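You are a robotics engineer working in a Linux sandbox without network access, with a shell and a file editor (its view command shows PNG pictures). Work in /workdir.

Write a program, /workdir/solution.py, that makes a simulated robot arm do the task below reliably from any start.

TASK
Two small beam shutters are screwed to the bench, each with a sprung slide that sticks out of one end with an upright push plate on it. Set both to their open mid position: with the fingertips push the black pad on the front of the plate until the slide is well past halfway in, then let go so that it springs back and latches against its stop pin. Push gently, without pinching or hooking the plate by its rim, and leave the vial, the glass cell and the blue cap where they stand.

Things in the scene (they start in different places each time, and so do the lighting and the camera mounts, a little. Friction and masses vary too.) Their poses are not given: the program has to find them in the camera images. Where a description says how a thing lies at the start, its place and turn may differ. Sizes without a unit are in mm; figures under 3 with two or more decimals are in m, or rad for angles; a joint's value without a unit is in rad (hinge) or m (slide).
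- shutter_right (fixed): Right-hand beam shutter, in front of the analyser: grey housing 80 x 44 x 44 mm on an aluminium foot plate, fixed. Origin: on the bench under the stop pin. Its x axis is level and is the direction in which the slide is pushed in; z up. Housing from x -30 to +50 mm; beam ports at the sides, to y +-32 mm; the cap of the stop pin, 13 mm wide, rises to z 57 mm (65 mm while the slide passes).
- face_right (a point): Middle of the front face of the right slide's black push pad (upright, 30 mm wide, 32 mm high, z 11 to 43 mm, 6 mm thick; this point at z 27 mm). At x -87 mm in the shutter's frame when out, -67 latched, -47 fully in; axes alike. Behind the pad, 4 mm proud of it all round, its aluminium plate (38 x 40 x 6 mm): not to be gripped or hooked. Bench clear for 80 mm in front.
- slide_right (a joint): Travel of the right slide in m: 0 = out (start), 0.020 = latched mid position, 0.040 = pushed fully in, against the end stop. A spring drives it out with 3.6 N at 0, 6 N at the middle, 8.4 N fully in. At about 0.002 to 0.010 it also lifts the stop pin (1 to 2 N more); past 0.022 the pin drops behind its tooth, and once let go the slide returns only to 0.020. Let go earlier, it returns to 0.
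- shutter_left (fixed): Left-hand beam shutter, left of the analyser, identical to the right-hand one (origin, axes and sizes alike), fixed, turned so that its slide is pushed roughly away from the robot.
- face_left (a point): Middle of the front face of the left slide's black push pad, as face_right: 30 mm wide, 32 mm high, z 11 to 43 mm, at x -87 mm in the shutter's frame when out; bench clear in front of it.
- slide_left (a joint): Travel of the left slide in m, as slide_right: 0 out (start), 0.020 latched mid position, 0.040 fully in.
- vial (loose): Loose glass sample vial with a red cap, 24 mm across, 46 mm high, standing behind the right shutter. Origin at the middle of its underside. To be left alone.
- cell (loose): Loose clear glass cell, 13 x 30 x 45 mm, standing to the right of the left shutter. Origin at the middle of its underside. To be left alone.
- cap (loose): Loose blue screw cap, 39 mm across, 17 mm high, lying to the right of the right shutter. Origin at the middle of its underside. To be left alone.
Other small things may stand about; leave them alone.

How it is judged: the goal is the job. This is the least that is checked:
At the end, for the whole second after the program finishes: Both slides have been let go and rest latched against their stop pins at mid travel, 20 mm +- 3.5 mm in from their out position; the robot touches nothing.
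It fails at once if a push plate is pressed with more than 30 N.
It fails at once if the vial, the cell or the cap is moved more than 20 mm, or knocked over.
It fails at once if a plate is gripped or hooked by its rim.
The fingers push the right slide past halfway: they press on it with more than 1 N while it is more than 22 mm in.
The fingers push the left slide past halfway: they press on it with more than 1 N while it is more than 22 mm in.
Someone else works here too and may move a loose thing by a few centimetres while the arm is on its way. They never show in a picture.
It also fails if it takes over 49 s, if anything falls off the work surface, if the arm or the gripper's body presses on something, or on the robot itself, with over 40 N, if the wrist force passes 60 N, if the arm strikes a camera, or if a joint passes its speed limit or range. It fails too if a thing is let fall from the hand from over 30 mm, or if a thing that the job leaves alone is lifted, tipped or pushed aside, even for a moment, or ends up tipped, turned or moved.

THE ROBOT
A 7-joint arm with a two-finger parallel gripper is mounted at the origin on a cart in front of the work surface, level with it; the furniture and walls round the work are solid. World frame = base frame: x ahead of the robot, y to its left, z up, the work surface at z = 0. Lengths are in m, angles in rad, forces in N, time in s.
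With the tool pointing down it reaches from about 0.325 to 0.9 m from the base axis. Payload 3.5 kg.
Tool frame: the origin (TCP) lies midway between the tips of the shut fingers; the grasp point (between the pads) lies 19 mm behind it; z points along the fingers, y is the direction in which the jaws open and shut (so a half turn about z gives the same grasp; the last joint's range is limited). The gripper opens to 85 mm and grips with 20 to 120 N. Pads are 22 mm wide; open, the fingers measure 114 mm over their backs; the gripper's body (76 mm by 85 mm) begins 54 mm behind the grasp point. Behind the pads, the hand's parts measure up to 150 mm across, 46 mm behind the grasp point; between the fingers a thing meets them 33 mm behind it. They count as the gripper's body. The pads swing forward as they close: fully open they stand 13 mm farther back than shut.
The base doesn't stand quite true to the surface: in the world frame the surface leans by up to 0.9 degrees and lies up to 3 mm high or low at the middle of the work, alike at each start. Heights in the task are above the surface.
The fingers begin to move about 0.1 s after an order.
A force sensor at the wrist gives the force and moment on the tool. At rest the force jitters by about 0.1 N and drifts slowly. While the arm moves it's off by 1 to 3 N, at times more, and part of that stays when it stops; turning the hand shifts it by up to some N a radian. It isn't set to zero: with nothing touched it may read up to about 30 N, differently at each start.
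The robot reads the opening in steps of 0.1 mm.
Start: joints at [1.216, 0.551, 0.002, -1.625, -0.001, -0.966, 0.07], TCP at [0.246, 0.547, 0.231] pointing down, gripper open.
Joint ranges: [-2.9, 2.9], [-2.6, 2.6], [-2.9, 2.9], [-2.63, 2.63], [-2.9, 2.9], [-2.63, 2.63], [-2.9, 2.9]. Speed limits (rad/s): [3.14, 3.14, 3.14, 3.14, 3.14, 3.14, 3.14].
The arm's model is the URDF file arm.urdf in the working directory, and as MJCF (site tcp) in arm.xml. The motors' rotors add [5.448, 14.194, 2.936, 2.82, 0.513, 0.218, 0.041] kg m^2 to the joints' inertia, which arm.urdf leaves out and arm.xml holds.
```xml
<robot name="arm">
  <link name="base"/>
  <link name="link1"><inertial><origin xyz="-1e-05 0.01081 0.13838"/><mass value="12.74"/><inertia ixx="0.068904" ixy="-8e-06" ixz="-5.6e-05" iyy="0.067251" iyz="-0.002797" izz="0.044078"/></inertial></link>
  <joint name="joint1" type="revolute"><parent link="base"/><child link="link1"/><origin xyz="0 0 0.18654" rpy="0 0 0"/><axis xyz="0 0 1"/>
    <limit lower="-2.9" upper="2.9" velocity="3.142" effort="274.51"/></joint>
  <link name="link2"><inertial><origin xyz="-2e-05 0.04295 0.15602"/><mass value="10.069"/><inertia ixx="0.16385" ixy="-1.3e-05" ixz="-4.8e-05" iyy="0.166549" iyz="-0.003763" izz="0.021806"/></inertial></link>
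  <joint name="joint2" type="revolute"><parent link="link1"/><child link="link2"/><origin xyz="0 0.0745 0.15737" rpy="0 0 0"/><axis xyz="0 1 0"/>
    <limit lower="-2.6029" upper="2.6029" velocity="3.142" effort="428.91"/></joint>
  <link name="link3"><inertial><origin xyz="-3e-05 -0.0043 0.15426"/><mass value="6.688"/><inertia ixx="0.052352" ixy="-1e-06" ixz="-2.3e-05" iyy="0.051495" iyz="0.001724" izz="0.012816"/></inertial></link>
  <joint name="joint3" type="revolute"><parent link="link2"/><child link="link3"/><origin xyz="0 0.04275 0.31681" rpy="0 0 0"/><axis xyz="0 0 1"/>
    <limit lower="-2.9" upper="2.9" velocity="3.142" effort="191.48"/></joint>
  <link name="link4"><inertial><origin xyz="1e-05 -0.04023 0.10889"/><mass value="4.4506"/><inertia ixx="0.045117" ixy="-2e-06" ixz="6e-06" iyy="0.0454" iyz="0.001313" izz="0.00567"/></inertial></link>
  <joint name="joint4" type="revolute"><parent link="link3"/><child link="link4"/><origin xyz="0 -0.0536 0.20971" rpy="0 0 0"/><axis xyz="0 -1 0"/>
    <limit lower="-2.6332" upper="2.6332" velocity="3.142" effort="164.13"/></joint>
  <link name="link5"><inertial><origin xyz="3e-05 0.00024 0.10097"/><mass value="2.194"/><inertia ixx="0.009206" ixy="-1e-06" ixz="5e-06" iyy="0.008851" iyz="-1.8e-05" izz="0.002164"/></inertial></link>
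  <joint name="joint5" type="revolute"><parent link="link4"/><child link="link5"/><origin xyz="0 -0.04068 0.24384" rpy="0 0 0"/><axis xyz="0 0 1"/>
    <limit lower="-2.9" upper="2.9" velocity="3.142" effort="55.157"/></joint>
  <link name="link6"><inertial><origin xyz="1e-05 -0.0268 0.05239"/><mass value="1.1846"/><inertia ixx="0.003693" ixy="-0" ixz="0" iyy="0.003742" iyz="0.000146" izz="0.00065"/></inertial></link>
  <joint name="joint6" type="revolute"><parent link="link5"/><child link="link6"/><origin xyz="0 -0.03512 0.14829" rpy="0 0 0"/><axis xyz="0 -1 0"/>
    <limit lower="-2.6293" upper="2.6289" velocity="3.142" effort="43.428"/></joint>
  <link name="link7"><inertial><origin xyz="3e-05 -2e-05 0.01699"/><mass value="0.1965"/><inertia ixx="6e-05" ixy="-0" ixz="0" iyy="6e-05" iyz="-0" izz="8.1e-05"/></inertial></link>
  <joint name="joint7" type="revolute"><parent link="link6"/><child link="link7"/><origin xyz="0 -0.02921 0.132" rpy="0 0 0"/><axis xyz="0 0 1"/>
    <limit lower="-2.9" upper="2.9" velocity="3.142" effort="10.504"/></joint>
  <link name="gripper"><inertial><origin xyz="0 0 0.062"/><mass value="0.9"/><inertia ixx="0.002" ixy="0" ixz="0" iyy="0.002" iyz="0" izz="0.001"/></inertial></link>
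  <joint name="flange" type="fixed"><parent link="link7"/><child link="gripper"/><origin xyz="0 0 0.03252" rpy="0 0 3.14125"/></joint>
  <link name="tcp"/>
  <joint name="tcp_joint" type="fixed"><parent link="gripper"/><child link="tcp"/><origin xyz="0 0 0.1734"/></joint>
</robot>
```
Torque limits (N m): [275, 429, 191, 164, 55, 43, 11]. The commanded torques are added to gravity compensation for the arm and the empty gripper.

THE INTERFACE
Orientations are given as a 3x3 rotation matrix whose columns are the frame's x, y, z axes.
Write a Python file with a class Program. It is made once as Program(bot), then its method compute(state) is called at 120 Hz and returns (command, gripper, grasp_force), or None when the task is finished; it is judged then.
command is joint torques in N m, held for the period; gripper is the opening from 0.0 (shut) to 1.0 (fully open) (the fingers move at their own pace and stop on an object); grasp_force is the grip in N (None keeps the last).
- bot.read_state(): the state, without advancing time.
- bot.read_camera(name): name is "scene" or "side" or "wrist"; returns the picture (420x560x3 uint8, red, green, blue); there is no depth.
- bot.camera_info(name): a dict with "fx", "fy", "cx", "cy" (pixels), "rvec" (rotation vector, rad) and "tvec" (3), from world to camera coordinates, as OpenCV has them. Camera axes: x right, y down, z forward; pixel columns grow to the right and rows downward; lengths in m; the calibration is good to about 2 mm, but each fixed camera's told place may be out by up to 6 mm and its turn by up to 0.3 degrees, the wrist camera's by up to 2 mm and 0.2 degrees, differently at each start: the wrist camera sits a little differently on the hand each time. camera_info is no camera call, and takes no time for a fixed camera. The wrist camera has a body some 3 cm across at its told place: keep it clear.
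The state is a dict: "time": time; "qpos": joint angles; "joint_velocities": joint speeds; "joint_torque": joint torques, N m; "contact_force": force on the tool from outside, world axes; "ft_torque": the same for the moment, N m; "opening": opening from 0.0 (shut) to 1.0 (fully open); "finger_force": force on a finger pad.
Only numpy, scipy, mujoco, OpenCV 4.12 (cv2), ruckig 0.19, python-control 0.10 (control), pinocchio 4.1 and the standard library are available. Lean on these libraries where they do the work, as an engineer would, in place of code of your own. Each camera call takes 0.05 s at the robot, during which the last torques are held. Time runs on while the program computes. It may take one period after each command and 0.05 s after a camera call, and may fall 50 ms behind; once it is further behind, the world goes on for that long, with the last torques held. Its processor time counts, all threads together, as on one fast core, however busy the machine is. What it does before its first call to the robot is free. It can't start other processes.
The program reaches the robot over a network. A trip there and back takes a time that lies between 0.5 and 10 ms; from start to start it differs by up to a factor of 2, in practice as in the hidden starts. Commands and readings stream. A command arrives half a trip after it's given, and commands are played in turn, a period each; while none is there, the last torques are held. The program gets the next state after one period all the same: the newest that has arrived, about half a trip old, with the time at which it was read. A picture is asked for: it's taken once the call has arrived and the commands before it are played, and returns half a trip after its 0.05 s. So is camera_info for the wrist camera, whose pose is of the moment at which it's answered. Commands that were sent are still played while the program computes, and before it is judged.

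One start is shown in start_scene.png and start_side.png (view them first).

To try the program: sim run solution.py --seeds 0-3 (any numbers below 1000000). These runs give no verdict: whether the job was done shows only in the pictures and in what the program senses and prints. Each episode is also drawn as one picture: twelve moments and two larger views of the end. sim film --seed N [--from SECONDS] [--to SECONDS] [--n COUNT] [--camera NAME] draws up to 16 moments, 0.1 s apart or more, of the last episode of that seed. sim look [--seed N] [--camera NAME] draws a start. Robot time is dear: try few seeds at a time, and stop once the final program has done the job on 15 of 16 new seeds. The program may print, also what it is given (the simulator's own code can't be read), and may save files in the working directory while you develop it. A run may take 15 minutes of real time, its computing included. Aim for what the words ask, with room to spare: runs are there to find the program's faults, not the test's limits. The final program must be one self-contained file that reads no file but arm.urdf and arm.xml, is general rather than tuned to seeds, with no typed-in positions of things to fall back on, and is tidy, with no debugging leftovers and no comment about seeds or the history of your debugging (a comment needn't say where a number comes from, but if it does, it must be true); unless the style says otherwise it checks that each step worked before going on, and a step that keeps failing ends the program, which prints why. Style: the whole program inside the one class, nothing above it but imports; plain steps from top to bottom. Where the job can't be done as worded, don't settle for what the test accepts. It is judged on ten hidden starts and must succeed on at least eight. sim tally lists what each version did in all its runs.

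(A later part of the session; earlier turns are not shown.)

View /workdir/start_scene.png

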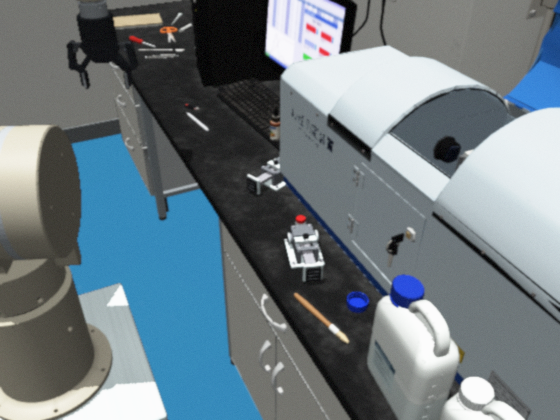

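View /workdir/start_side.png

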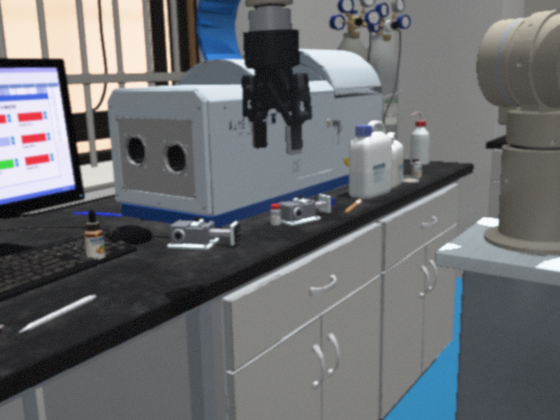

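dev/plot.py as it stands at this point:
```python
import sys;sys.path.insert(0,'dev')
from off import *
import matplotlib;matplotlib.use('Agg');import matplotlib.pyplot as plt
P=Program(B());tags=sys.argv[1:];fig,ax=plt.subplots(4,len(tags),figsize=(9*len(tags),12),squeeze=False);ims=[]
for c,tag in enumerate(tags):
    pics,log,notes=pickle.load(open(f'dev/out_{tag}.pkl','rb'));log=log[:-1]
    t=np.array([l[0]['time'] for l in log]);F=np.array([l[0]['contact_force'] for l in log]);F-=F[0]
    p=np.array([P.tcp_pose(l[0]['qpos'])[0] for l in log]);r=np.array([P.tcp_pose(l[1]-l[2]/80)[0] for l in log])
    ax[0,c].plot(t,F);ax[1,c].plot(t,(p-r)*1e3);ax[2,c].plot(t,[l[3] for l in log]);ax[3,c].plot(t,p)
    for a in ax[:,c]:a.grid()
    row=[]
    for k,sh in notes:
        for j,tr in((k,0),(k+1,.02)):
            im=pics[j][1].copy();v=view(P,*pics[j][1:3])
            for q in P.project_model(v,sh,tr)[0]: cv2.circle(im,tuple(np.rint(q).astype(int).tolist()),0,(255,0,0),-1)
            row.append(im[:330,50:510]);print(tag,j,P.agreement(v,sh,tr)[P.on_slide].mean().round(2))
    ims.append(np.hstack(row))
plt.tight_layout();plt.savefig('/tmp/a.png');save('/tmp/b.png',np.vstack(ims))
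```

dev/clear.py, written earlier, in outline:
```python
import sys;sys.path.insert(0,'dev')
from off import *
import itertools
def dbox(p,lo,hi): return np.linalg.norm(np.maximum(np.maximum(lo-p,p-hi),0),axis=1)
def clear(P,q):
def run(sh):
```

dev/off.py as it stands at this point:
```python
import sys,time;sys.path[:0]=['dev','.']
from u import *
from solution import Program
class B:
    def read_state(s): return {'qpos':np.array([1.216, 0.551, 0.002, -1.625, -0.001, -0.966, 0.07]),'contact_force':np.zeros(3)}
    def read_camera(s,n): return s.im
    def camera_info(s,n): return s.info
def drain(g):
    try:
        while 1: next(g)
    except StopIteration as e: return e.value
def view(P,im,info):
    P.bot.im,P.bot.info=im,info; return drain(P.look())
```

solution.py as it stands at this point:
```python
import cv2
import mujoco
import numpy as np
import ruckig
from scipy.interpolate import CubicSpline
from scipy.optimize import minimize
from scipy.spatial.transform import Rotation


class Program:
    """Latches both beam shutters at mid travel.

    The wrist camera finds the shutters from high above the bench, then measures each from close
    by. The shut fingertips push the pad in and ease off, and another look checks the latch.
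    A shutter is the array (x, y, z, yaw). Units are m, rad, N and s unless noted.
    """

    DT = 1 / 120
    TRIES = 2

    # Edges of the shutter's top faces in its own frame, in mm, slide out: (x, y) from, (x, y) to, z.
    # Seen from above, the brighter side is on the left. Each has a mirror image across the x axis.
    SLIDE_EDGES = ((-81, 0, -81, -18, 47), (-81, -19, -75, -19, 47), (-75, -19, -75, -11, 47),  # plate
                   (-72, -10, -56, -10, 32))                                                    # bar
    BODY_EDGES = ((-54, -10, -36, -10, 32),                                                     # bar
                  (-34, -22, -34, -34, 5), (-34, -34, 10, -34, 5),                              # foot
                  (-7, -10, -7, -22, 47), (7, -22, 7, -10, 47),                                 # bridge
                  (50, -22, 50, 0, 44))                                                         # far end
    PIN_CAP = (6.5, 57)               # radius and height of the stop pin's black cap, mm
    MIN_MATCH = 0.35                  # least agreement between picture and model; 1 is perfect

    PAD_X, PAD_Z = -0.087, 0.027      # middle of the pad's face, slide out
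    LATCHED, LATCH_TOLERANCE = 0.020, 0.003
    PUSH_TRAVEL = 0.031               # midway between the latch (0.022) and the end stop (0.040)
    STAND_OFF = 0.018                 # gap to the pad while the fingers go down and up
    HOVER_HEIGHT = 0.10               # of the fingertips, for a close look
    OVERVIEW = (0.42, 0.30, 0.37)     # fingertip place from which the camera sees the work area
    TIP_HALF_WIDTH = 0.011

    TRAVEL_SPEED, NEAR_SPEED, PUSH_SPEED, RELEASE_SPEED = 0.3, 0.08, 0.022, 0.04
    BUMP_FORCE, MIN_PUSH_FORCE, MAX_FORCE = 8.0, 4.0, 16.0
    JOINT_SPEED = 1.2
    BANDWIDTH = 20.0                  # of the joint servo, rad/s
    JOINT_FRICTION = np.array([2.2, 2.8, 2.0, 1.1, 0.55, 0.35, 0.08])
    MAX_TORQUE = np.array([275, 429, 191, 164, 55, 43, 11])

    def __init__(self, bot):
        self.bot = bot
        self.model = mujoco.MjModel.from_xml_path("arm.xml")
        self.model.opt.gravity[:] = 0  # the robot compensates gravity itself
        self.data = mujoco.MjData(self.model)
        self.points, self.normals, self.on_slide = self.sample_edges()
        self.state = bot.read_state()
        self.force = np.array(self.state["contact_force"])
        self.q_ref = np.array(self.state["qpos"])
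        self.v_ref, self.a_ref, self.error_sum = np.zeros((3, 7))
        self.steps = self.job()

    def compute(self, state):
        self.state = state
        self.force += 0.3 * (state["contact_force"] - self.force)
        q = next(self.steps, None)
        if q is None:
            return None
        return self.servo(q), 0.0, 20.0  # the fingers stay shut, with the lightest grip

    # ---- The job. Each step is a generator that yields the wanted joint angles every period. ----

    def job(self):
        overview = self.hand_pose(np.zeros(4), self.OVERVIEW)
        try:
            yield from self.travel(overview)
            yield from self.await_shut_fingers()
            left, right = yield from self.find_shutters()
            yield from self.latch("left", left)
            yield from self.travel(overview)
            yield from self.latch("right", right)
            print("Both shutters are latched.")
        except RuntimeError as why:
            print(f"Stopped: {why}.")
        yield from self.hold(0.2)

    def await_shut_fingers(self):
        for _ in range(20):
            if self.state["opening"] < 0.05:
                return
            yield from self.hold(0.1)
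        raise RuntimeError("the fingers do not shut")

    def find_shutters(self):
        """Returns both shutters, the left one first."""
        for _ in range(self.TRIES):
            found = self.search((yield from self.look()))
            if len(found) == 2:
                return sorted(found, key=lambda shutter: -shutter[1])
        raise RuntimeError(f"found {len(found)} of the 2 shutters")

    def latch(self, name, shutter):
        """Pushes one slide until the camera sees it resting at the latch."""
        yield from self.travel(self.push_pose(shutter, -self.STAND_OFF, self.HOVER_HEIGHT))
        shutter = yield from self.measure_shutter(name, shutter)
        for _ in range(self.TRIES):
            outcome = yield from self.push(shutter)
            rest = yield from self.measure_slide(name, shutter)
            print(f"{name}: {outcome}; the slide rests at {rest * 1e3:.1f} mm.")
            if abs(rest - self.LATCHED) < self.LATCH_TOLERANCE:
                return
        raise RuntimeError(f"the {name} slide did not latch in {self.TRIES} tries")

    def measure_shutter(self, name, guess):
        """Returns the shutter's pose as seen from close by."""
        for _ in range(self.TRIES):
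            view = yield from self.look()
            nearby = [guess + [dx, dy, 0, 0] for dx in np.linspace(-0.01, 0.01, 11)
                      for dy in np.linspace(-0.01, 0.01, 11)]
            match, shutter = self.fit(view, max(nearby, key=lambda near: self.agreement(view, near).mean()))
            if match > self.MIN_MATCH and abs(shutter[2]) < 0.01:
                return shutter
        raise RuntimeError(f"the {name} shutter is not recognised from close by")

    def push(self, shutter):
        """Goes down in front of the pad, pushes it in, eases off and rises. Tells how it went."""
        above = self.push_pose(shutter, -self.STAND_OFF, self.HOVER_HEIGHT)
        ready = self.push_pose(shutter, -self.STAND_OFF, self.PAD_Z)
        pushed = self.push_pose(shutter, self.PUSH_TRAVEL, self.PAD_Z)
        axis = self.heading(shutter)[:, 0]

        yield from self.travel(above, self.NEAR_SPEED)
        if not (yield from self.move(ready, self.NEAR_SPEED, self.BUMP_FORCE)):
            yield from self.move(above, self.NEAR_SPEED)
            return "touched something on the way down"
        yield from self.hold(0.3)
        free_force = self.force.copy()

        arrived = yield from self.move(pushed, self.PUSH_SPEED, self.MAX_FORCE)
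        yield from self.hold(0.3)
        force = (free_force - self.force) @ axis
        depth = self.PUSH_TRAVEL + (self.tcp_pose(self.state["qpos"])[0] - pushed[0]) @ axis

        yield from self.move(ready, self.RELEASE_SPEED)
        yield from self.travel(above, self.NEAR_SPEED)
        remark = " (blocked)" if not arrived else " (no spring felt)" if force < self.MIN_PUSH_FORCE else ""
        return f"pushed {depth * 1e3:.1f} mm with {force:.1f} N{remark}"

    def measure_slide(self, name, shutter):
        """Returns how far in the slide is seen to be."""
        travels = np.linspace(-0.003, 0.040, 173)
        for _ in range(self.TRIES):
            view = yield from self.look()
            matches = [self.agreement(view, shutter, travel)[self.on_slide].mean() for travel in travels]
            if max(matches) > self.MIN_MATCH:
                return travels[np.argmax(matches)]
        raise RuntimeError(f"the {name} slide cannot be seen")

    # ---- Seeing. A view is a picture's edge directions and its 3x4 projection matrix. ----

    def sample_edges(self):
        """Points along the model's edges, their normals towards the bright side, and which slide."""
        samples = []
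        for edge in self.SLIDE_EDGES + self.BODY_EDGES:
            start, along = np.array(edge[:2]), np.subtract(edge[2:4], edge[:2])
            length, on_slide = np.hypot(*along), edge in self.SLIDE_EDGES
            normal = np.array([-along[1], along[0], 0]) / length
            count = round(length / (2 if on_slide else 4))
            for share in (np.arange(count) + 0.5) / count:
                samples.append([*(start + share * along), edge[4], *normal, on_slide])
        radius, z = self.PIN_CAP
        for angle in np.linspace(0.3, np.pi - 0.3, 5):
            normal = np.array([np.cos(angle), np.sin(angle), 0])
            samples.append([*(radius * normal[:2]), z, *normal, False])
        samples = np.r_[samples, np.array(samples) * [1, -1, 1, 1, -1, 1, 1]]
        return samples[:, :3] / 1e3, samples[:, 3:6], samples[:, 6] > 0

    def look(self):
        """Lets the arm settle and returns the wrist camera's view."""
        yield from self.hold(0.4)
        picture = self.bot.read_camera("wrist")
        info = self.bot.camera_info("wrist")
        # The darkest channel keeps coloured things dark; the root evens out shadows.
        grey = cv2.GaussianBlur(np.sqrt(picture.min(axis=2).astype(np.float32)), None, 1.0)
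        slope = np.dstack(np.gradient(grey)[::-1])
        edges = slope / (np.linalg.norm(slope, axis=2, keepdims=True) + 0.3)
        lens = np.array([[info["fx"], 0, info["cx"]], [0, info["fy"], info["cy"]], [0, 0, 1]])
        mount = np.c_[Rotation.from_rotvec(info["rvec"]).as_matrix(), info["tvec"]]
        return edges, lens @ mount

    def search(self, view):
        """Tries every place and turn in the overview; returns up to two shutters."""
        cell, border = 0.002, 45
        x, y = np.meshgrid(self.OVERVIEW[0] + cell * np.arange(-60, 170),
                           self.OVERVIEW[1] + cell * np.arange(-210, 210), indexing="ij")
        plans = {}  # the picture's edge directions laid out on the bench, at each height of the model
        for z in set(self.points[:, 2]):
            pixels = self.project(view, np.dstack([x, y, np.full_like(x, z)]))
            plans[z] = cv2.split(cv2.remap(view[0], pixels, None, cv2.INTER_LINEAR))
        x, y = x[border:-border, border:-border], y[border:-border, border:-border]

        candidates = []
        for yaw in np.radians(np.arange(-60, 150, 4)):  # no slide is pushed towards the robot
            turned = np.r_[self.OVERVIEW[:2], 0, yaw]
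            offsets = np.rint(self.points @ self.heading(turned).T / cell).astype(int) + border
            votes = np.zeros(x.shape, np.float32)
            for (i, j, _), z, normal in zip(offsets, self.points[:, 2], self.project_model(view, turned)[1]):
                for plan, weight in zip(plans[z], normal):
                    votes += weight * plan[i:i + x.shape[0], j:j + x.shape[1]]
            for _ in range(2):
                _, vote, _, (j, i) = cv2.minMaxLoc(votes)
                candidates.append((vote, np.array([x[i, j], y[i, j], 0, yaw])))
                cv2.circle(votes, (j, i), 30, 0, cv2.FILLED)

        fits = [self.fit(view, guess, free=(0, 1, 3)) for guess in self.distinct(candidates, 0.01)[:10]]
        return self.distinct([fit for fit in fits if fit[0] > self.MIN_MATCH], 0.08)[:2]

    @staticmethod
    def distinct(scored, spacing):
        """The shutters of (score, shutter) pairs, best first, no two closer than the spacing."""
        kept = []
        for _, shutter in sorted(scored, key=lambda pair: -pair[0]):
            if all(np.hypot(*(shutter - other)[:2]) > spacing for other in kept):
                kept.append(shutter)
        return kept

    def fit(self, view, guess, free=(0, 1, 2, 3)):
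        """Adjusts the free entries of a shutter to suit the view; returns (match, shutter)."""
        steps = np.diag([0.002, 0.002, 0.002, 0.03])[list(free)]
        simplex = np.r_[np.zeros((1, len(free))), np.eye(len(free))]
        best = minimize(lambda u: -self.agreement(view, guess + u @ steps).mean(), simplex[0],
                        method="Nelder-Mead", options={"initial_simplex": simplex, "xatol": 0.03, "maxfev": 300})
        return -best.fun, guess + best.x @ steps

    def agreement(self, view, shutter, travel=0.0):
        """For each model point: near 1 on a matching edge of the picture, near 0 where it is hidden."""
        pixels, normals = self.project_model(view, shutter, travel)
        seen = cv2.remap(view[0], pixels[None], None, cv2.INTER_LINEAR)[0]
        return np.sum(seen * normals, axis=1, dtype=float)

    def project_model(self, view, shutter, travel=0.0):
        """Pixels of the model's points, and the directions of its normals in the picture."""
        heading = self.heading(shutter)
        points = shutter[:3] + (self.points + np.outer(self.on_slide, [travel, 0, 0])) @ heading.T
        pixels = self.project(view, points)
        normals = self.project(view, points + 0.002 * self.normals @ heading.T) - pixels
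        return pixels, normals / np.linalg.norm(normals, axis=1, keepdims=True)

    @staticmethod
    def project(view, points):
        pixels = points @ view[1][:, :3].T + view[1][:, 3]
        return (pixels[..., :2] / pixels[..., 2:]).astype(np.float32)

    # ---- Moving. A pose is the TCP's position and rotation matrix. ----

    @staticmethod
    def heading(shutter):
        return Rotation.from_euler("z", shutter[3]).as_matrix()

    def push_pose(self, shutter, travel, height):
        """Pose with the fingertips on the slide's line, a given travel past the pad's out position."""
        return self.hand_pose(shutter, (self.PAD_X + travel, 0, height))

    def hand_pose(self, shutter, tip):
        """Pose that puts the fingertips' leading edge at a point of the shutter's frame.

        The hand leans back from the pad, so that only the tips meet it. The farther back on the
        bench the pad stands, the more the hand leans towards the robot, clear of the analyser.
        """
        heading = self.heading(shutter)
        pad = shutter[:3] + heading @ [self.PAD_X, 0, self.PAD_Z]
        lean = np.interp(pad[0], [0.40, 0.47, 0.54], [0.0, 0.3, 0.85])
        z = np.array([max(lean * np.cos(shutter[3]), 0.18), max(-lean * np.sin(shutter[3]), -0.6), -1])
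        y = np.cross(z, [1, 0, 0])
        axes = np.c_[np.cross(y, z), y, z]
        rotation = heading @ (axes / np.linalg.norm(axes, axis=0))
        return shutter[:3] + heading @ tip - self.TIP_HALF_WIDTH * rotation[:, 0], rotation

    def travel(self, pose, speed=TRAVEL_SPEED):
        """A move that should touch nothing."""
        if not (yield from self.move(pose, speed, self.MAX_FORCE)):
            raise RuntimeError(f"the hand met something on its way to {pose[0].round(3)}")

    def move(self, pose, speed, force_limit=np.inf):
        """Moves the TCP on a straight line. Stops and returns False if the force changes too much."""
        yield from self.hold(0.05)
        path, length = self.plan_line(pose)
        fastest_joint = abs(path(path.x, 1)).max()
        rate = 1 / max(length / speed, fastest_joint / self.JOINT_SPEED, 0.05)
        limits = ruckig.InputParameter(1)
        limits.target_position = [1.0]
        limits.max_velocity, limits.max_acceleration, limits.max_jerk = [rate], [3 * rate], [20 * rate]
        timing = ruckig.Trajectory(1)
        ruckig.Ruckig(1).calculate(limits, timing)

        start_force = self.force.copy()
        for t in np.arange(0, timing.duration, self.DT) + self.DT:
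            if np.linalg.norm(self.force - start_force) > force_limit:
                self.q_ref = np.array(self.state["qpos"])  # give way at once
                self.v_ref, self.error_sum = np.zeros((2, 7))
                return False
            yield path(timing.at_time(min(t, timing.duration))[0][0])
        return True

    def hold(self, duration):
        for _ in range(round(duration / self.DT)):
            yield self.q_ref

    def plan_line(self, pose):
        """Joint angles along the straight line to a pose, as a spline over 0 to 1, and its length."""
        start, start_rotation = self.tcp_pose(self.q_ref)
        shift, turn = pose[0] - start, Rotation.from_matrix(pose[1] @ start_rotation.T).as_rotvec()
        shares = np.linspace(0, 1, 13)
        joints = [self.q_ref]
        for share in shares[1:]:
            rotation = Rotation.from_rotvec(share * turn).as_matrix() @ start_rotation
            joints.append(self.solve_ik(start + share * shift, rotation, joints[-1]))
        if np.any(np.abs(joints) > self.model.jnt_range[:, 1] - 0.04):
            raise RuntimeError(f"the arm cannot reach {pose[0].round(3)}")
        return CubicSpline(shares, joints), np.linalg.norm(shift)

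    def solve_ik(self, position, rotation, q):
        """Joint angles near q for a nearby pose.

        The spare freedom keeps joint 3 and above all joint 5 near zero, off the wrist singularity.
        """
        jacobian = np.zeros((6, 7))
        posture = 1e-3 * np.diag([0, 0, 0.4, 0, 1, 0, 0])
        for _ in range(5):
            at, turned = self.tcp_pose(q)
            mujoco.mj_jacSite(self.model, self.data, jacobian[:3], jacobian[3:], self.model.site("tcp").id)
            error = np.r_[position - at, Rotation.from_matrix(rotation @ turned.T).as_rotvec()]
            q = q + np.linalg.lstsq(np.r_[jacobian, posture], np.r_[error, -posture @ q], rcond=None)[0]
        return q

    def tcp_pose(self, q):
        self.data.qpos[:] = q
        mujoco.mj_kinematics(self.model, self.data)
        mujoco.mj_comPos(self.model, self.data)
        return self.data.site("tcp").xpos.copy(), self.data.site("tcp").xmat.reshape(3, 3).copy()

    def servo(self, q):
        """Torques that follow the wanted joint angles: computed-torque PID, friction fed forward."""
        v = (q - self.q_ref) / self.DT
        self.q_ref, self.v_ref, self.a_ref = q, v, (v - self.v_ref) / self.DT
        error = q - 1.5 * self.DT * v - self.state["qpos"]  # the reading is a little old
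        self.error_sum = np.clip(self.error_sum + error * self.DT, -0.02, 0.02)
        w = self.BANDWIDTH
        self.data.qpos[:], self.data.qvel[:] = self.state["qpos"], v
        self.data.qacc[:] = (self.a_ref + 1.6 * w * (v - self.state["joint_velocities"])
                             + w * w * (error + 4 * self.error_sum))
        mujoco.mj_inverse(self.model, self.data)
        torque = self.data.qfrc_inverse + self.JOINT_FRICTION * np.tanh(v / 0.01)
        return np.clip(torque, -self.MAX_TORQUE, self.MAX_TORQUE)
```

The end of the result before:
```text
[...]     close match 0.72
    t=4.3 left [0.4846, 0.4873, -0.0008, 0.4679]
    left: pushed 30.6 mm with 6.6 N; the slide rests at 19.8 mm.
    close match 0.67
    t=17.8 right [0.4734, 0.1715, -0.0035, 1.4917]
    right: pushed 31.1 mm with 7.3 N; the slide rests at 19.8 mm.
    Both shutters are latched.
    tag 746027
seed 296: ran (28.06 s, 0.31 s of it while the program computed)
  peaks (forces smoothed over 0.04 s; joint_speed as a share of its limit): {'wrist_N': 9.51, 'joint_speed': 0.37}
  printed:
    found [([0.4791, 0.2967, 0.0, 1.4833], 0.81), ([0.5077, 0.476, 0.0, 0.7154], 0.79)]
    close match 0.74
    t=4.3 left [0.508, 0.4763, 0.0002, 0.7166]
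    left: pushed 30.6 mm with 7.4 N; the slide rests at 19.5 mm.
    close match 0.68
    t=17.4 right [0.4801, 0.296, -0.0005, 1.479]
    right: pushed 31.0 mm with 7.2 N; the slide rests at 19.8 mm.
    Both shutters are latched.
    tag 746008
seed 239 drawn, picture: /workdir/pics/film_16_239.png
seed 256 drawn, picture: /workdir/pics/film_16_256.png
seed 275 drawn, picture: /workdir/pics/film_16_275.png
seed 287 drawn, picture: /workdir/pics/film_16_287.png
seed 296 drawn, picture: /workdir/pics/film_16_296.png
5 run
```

```bash
cd /workdir; python dev/plot.py 746045 746020 746104 746027 746008 >/dev/null; python dev/plot.py 746045 746020 746104 746027 746008 | tr '\n' ';'; cp /tmp/b.png /tmp/c.png; python dev/plot.py 746045 746104 >/dev/null; sim film --seed 256 --from 19 --to 26 --n 8 --camera wrist
```

View /tmp/c.png

View /tmp/a.png

```text
746045 1 0.78;746045 2 0.59;746045 3 0.86;746045 4 0.82;746020 1 0.74;746020 2 0.52;746020 3 0.83;746020 4 0.76;746104 1 0.78;746104 2 0.65;746104 3 0.77;746104 4 0.7;746027 1 0.84;746027 2 0.79;746027 3 0.78;746027 4 0.76;746008 1 0.87;746008 2 0.8;746008 3 0.78;746008 4 0.76;picture: /workdir/pics/part_0_256.png
```

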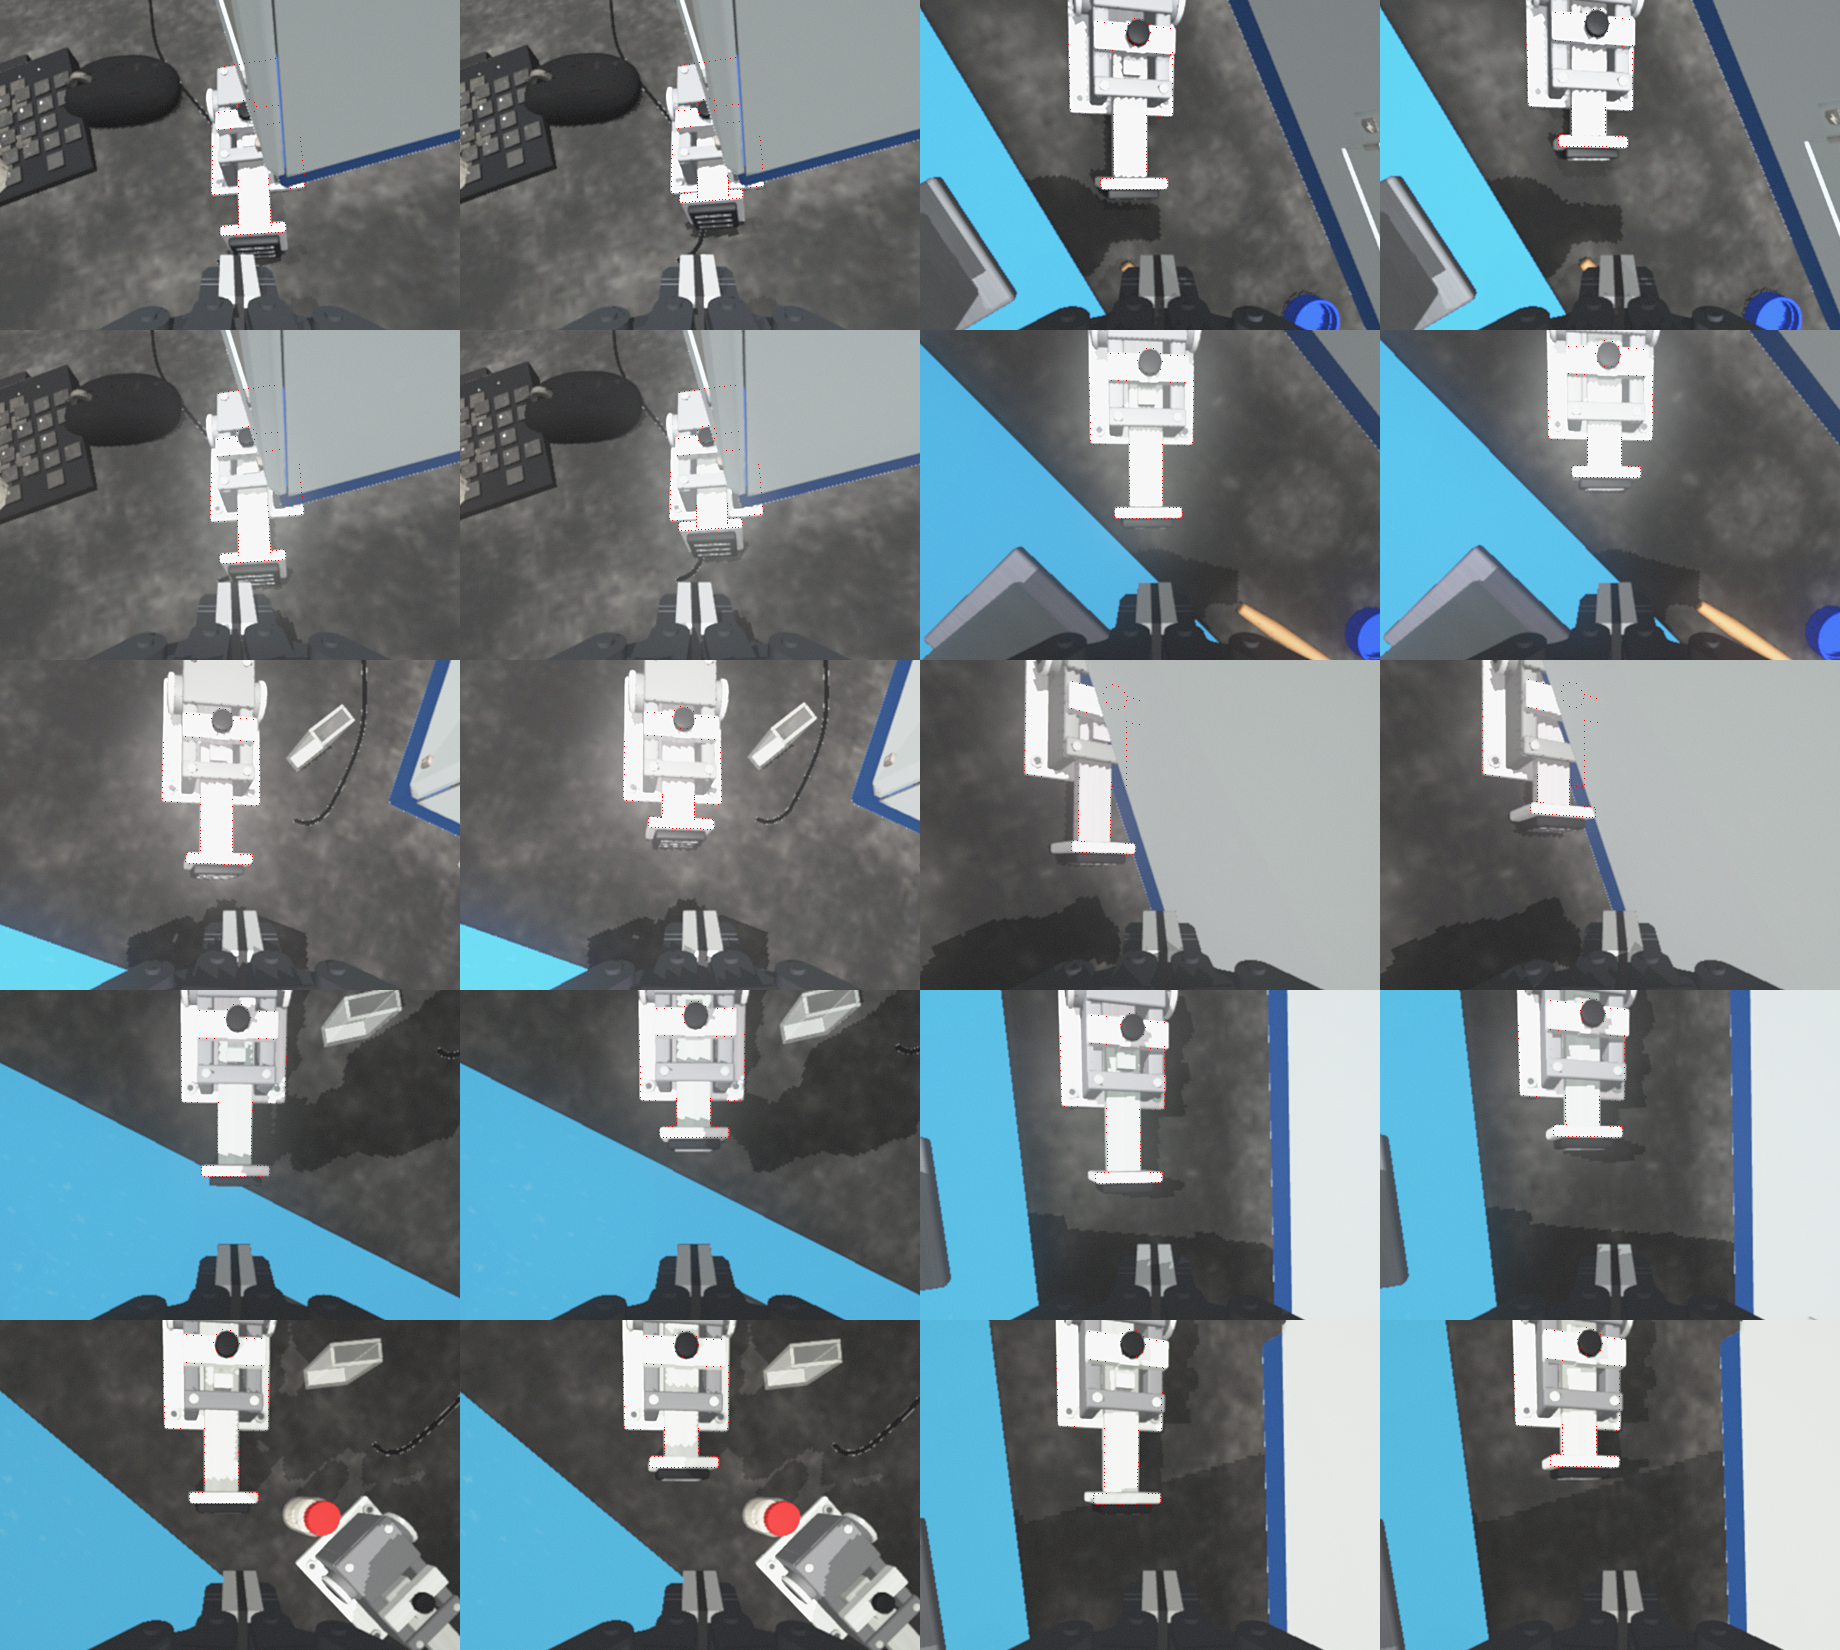

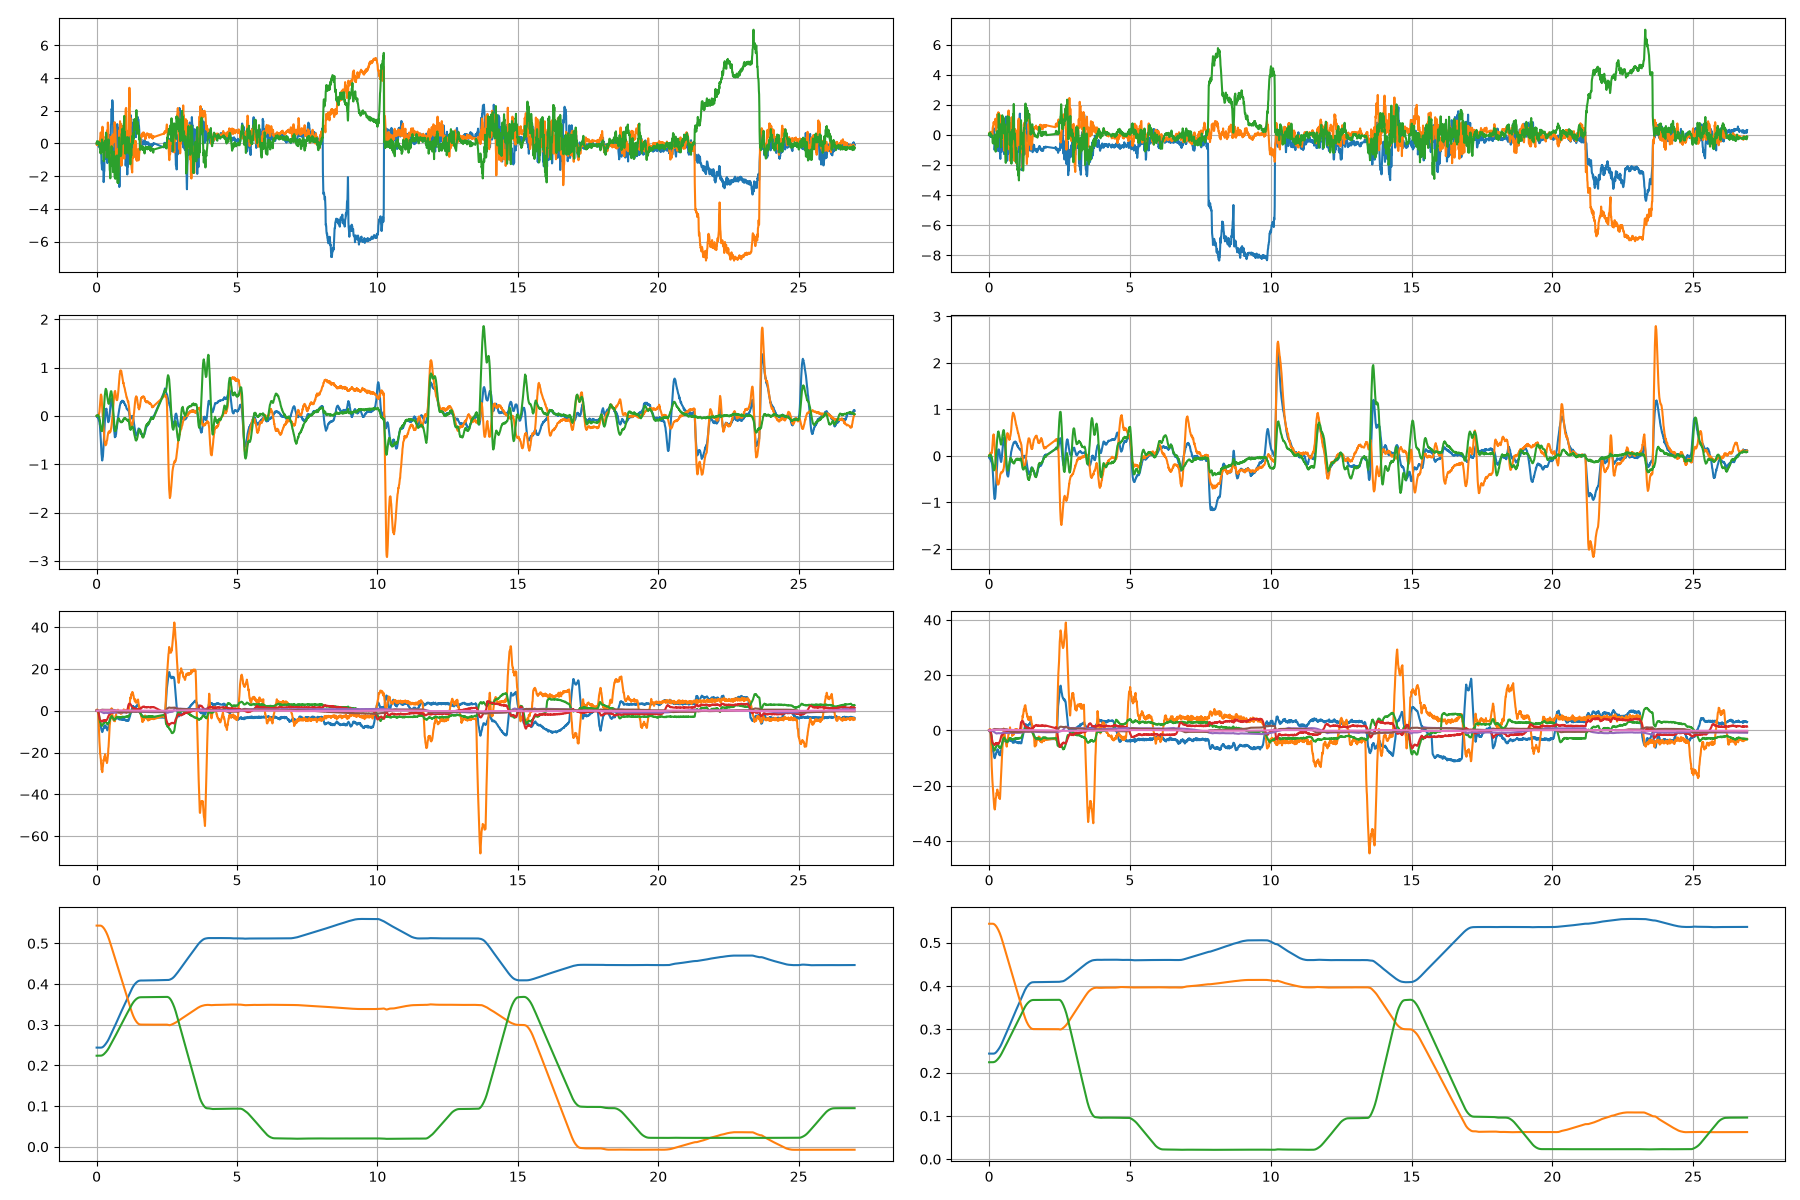

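```bash
cd /workdir; sim run dev/t.py --seeds 242,222 | grep -v drawn; cat > dev/marg.py <<'E'
import sys,glob;sys.path.insert(0,'dev')
from clear import *
P=Program(B())
d=np.arange(0,.17,.004);W=np.interp(d,[0,.033,.04,.075,.1,.11,.17],[.008,.009,.025,.067,.067,.043,.043]);T=np.interp(d,[0,.033,.037,.072,.073],[.011,.011,.02,.02,.038])
pts=np.array([(a*t,b*w,-z) for z,w,t in zip(d,W,T) for a in(-1,0,1) for b in np.linspace(-1,1,9) if not(t>.03 and abs(b*w)>.043 and a)]+[(a*.02,b*.067,-z) for a in(-1,1) for b in(-1,1) for z in(.075,.1)])
for f in sorted(glob.glob('dev/out_*.pkl')):
    o=pickle.load(open(f,'rb'))
    if len(o)<3 or not o[2]: continue
    pics,log,notes=o;im=pics[0][1].astype(int);m=((im[...,0]>150)&(im[...,0]-im[...,1]>90)&(abs(im[...,1]-im[...,2])<25))
    vial=back(pics[0][2],np.argwhere(m).mean(0)[::-1],.046) if m.sum()>20 else None
    cv,ca=9,9
    for l in log[::8]:
        p,R=P.tcp_pose(l[0]['qpos']);X=p+pts@R.T;c=p+R@[.067,-.004,-.142]
        if vial is not None: cv=min(cv,np.hypot(np.maximum(np.hypot(*(X-vial)[:,:2].T)-.012,0),np.maximum(X[:,2]-.046,0)).min())
        box=(np.array([.573,-1,.035]),np.array([1,.315,.285]));ca=min(ca,dbox(X,*box).min(),dbox(c[None],*box)[0]-.02)
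    print(f,[n[1].round(3).tolist() for n in notes],'vial',vial,round(cv*1e3),'analyser',round(ca*1e3))
E
python dev/marg.py
```

View /workdir/pics/part_0_256.png

```text
seed 242: ran (28.03 s, 0.28 s of it while the program computed)
  peaks (forces smoothed over 0.04 s; joint_speed as a share of its limit): {'wrist_N': 9.91, 'joint_speed': 0.38}
  printed:
    found [([0.5015, 0.1298, 0.0, 0.9256], 0.71), ([0.6049, 0.2875, 0.0, 0.1315], 0.46)]
    close match 0.50
    t=4.4 left [0.6043, 0.2863, 0.0009, 0.1078]
    left: pushed 30.9 mm with 7.1 N; the slide rests at 19.8 mm.
    close match 0.72
    t=17.4 right [0.5009, 0.1287, -0.0035, 0.9241]
    right: pushed 31.0 mm with 7.2 N; the slide rests at 19.8 mm.
    Both shutters are latched.
    tag 746015
seed 222: ran (28.38 s, 0.2 s of it while the program computed)
  peaks (forces smoothed over 0.04 s; joint_speed as a share of its limit): {'wrist_N': 9.62, 'joint_speed': 0.38}
  printed:
    found [([0.4929, 0.1034, 0.0, 1.2467], 0.8), ([0.5968, 0.2637, 0.0, 0.0918], 0.51)]
    close match 0.51
    t=4.3 left [0.597, 0.2641, -0.0016, 0.0928]
    left: pushed 30.9 mm with 7.1 N; the slide rests at 19.8 mm.
    close match 0.71
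    t=17.8 right [0.4954, 0.1014, -0.0025, 1.2444]
    right: pushed 31.1 mm with 7.0 N; the slide rests at 19.8 mm.
    Both shutters are latched.
    tag 746019
2 run
dev/out_746008.pkl [[0.508, 0.476, 0.0, 0.717], [0.48, 0.296, -0.001, 1.479]] vial [0.4782 0.3732 0.046 ] 31 analyser 57
dev/out_746015.pkl [[0.604, 0.286, 0.001, 0.108], [0.501, 0.129, -0.003, 0.924]] vial [0.5444 0.1951 0.046 ] 46 analyser 24
dev/out_746019.pkl [[0.597, 0.264, -0.002, 0.093], [0.495, 0.101, -0.003, 1.244]] vial [0.5211 0.1731 0.046 ] 39 analyser 32
dev/out_746020.pkl [[0.619, 0.327, -0.0, -0.21], [0.489, 0.131, -0.002, 0.804]] vial [0.5462 0.1808 0.046 ] 92 analyser 21
dev/out_746027.pkl [[0.485, 0.487, -0.001, 0.468], [0.473, 0.172, -0.004, 1.492]] vial [0.4871 0.2471 0.046 ] 120 analyser 60
dev/out_746030.pkl [[0.612, 0.312, -0.002, 0.467], [0.551, 0.154, -0.004, 1.283]] vial None 9000 analyser 10
dev/out_746037.pkl [[0.495, 0.446, -0.001, 0.523], [0.473, 0.146, -0.003, 1.24]] vial [0.4889 0.2229 0.046 ] 121 analyser 70
dev/out_746045.pkl [[0.623, 0.323, 0.0, -0.222], [0.502, 0.095, -0.003, 1.073]] vial [0.5403 0.1672 0.046 ] 99 analyser 17
dev/out_746104.pkl [[0.567, 0.438, -0.001, 0.365], [0.579, 0.17, -0.001, 1.182]] vial None 9000 analyser 2
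```

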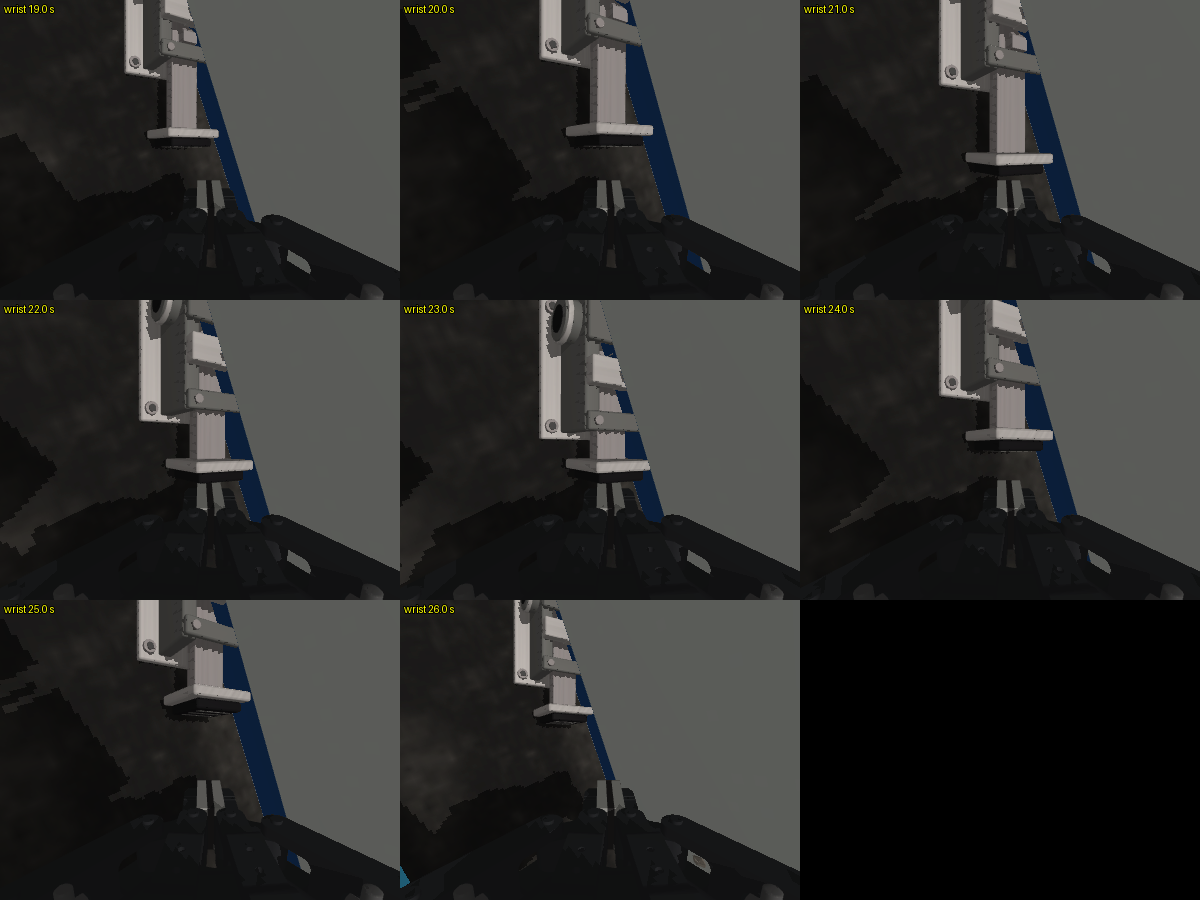

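```bash
cd /workdir; (cat solution.py dev/wrap.txt; cat <<'E'
    def job(s):
        yield from s.travel(s.hand_pose(np.zeros(4), s.OVERVIEW))
        s.search((yield from s.look()))
E
) > dev/p2.py; sim run dev/p2.py --seeds 252,101 | grep -v drawn
cat > dev/thr.py <<'E'
import sys,glob;sys.path.insert(0,'dev')
from off import *
src=open('solution.py').read()
for sp in(2,1):
    ns={};exec(src.replace("(2 if on_slide else 4)",f"({sp} if on_slide else 4)").replace("fit[0] > self.MIN_MATCH], 0.08)[:2]","fit[0] > 0], 0.08)[:4]"),ns);P=ns['Program'](B());print('spacing',sp)
    for f in sorted(glob.glob('dev/out_*.pkl')):
        o=pickle.load(open(f,'rb'))
        if len(o)<3: continue
        v=view(P,*o[0][0][1:3]);r=P.search(v);print(f[-10:-4],[round(float(P.agreement(v,s).mean()),2) for s in r],r[1].round(3) if len(r)>1 else '',r[2].round(3) if len(r)>2 else '')
E
python dev/thr.py
python - <<'E'
import sys;sys.path.insert(0,'dev')
import clear
from clear import *
src=open('solution.py').read()
for cap in('-0.6','-0.75','-9'):
    ns={};exec(src.replace("-0.6)",cap+")"),ns);clear.Program=ns['Program'];print(cap)
    for px,py,yaw in[(.546,.09,1.18),(.526,.075,1.285),(.53,0,1.2),(.53,-.03,1.5),(.52,-.04,1.),(.55,.15,1.5)]:
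        try: print((px,py,yaw),*run(np.array([px+.087*np.cos(yaw),py+.087*np.sin(yaw),0,yaw])))
        except RuntimeError as e: print(e)
E
```

```text
seed 252: ran (3.61 s, 0.2 s of it while the program computed)
  peaks (forces smoothed over 0.04 s; joint_speed as a share of its limit): {'wrist_N': 1.22, 'joint_speed': 0.22}
  printed:
    found [([0.5514, 0.0858, 0.0, 1.2355], 0.7), ([0.6105, 0.3167, 0.0, -0.0021], 0.54)]
    tag 746059
seed 101: ran (3.69 s, 0.28 s of it while the program computed)
  peaks (forces smoothed over 0.04 s; joint_speed as a share of its limit): {'wrist_N': 1.22, 'joint_speed': 0.22}
  printed:
    found [([0.495, 0.063, 0.0, 1.0452], 0.74)]
    tag 746057
2 run
spacing 2
745984 [0.74, 0.54] [0.583 0.273 0.    0.351] 
746008 [0.81, 0.79, 0.25, 0.25] [0.508 0.476 0.    0.715] [0.588 0.477 0.    0.984]
746015 [0.71, 0.46, 0.22] [0.605 0.287 0.    0.132] [0.476 0.323 0.    2.481]
746019 [0.8, 0.51] [0.597 0.264 0.    0.092] 
746020 [0.7, 0.56, 0.27, 0.22] [ 0.619  0.326  0.    -0.221] [0.586 0.228 0.    0.762]
746027 [0.78, 0.78, 0.26, 0.24] [0.473 0.177 0.    1.488] [0.488 0.312 0.    1.533]
746030 [0.71, 0.54, 0.2] [0.612 0.314 0.    0.475] [0.646 0.595 0.    1.693]
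746037 [0.81, 0.78] [0.472 0.15  0.    1.234] 
746045 [0.74, 0.53, 0.25, 0.24] [ 0.623  0.322  0.    -0.226] [ 0.585  0.066  0.    -0.204]
746057 [0.74, 0.27, 0.25] [0.642 0.288 0.    0.161] [0.566 0.183 0.    1.021]
746059 [0.7, 0.54, 0.27] [ 0.61   0.317  0.    -0.002] [ 0.525 -0.027  0.     0.178]
746104 [0.76, 0.51, 0.21] [0.577 0.172 0.    1.195] [0.648 0.592 0.    1.688]
spacing 1
745984 [0.76, 0.62] [0.582 0.273 0.    0.351] 
746008 [0.82, 0.8, 0.31, 0.29] [0.508 0.476 0.    0.717] [0.588 0.478 0.    0.987]
746015 [0.74, 0.56] [0.605 0.287 0.    0.131] 
746019 [0.81, 0.61] [0.597 0.264 0.    0.092] 
746020 [0.73, 0.63, 0.36, 0.26] [ 0.619  0.326  0.    -0.221] [0.586 0.228 0.    0.762]
746027 [0.79, 0.79, 0.36] [0.473 0.177 0.    1.491] [0.489 0.312 0.    1.522]
746030 [0.74, 0.62] [0.612 0.314 0.    0.473] 
746037 [0.81, 0.78, 0.32] [0.472 0.15  0.    1.236] [0.51  0.282 0.    1.193]
746045 [0.77, 0.62, 0.34, 0.32] [ 0.623  0.322  0.    -0.225] [0.569 0.219 0.    1.053]
746057 [0.77, 0.36, 0.36] [0.567 0.182 0.    0.992] [0.642 0.288 0.    0.16 ]
746059 [0.74, 0.62, 0.3, 0.3] [ 0.61   0.317  0.    -0.003] [ 0.524 -0.025  0.     0.118]
746104 [0.77, 0.59] [0.577 0.172 0.    1.192] 
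-0.6
(0.546, 0.09, 1.18) [  2.  29. 130. 187. 128.] 1.14 3.6 [1.22 0.91 0.53 2.39 0.1  1.   1.01] 12.6
(0.526, 0.075, 1.285) [ 22.  49. 121. 179. 124.] 1.14 3.6 [1.22 0.91 0.54 2.41 0.1  1.   1.1 ] 12.7
(0.53, 0, 1.2) [ 17.  44.  50. 104. 133.] 1.19 3.7 [1.22 0.86 0.53 2.47 0.1  1.   1.26] 12.8
(0.53, -0.03, 1.5) [ 22.  49.  14.  54. 149.] 1.22 3.5 [1.22 0.77 0.48 2.46 0.1  1.   1.71] 13.1
(0.52, -0.04, 1.0) [ 27.  54.  31.  76. 127.] 1.2 3.7 [1.22 0.87 0.56 2.51 0.11 1.   1.17] 12.9
(0.55, 0.15, 1.5) [  2.  32. 176. 232. 143.] 1.16 3.6 [1.22 0.88 0.49 2.32 0.1  1.   1.22] 12.7
-0.75
(0.546, 0.09, 1.18) [  2.  29. 130. 187. 128.] 1.14 3.6 [1.22 0.91 0.53 2.39 0.1  1.   1.01] 12.6
(0.526, 0.075, 1.285) [ 22.  49. 121. 179. 124.] 1.14 3.6 [1.22 0.91 0.54 2.41 0.1  1.   1.1 ] 12.7
(0.53, 0, 1.2) [ 17.  44.  50. 104. 133.] 1.19 3.7 [1.22 0.86 0.53 2.47 0.1  1.   1.26] 12.8
(0.53, -0.03, 1.5) [ 22.  49.  14.  54. 149.] 1.22 3.5 [1.22 0.77 0.48 2.46 0.1  1.   1.71] 13.1
(0.52, -0.04, 1.0) [ 27.  54.  31.  76. 127.] 1.2 3.7 [1.22 0.87 0.56 2.51 0.11 1.   1.17] 12.9
(0.55, 0.15, 1.5) [  2.  32. 176. 232. 143.] 1.16 3.6 [1.22 0.88 0.49 2.32 0.1  1.   1.22] 12.7
-9
(0.546, 0.09, 1.18) [  2.  29. 130. 187. 128.] 1.14 3.6 [1.22 0.91 0.53 2.39 0.1  1.   1.01] 12.6
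(0.526, 0.075, 1.285) [ 22.  49. 121. 179. 124.] 1.14 3.6 [1.22 0.91 0.54 2.41 0.1  1.   1.1 ] 12.7
(0.53, 0, 1.2) [ 17.  44.  50. 104. 133.] 1.19 3.7 [1.22 0.86 0.53 2.47 0.1  1.   1.26] 12.8
(0.53, -0.03, 1.5) [ 22.  49.  14.  54. 149.] 1.22 3.5 [1.22 0.77 0.48 2.46 0.1  1.   1.71] 13.1
(0.52, -0.04, 1.0) [ 27.  54.  31.  76. 127.] 1.2 3.7 [1.22 0.87 0.56 2.51 0.11 1.   1.17] 12.9
(0.55, 0.15, 1.5) [  2.  32. 176. 232. 143.] 1.16 3.6 [1.22 0.88 0.49 2.32 0.1  1.   1.22] 12.7
```

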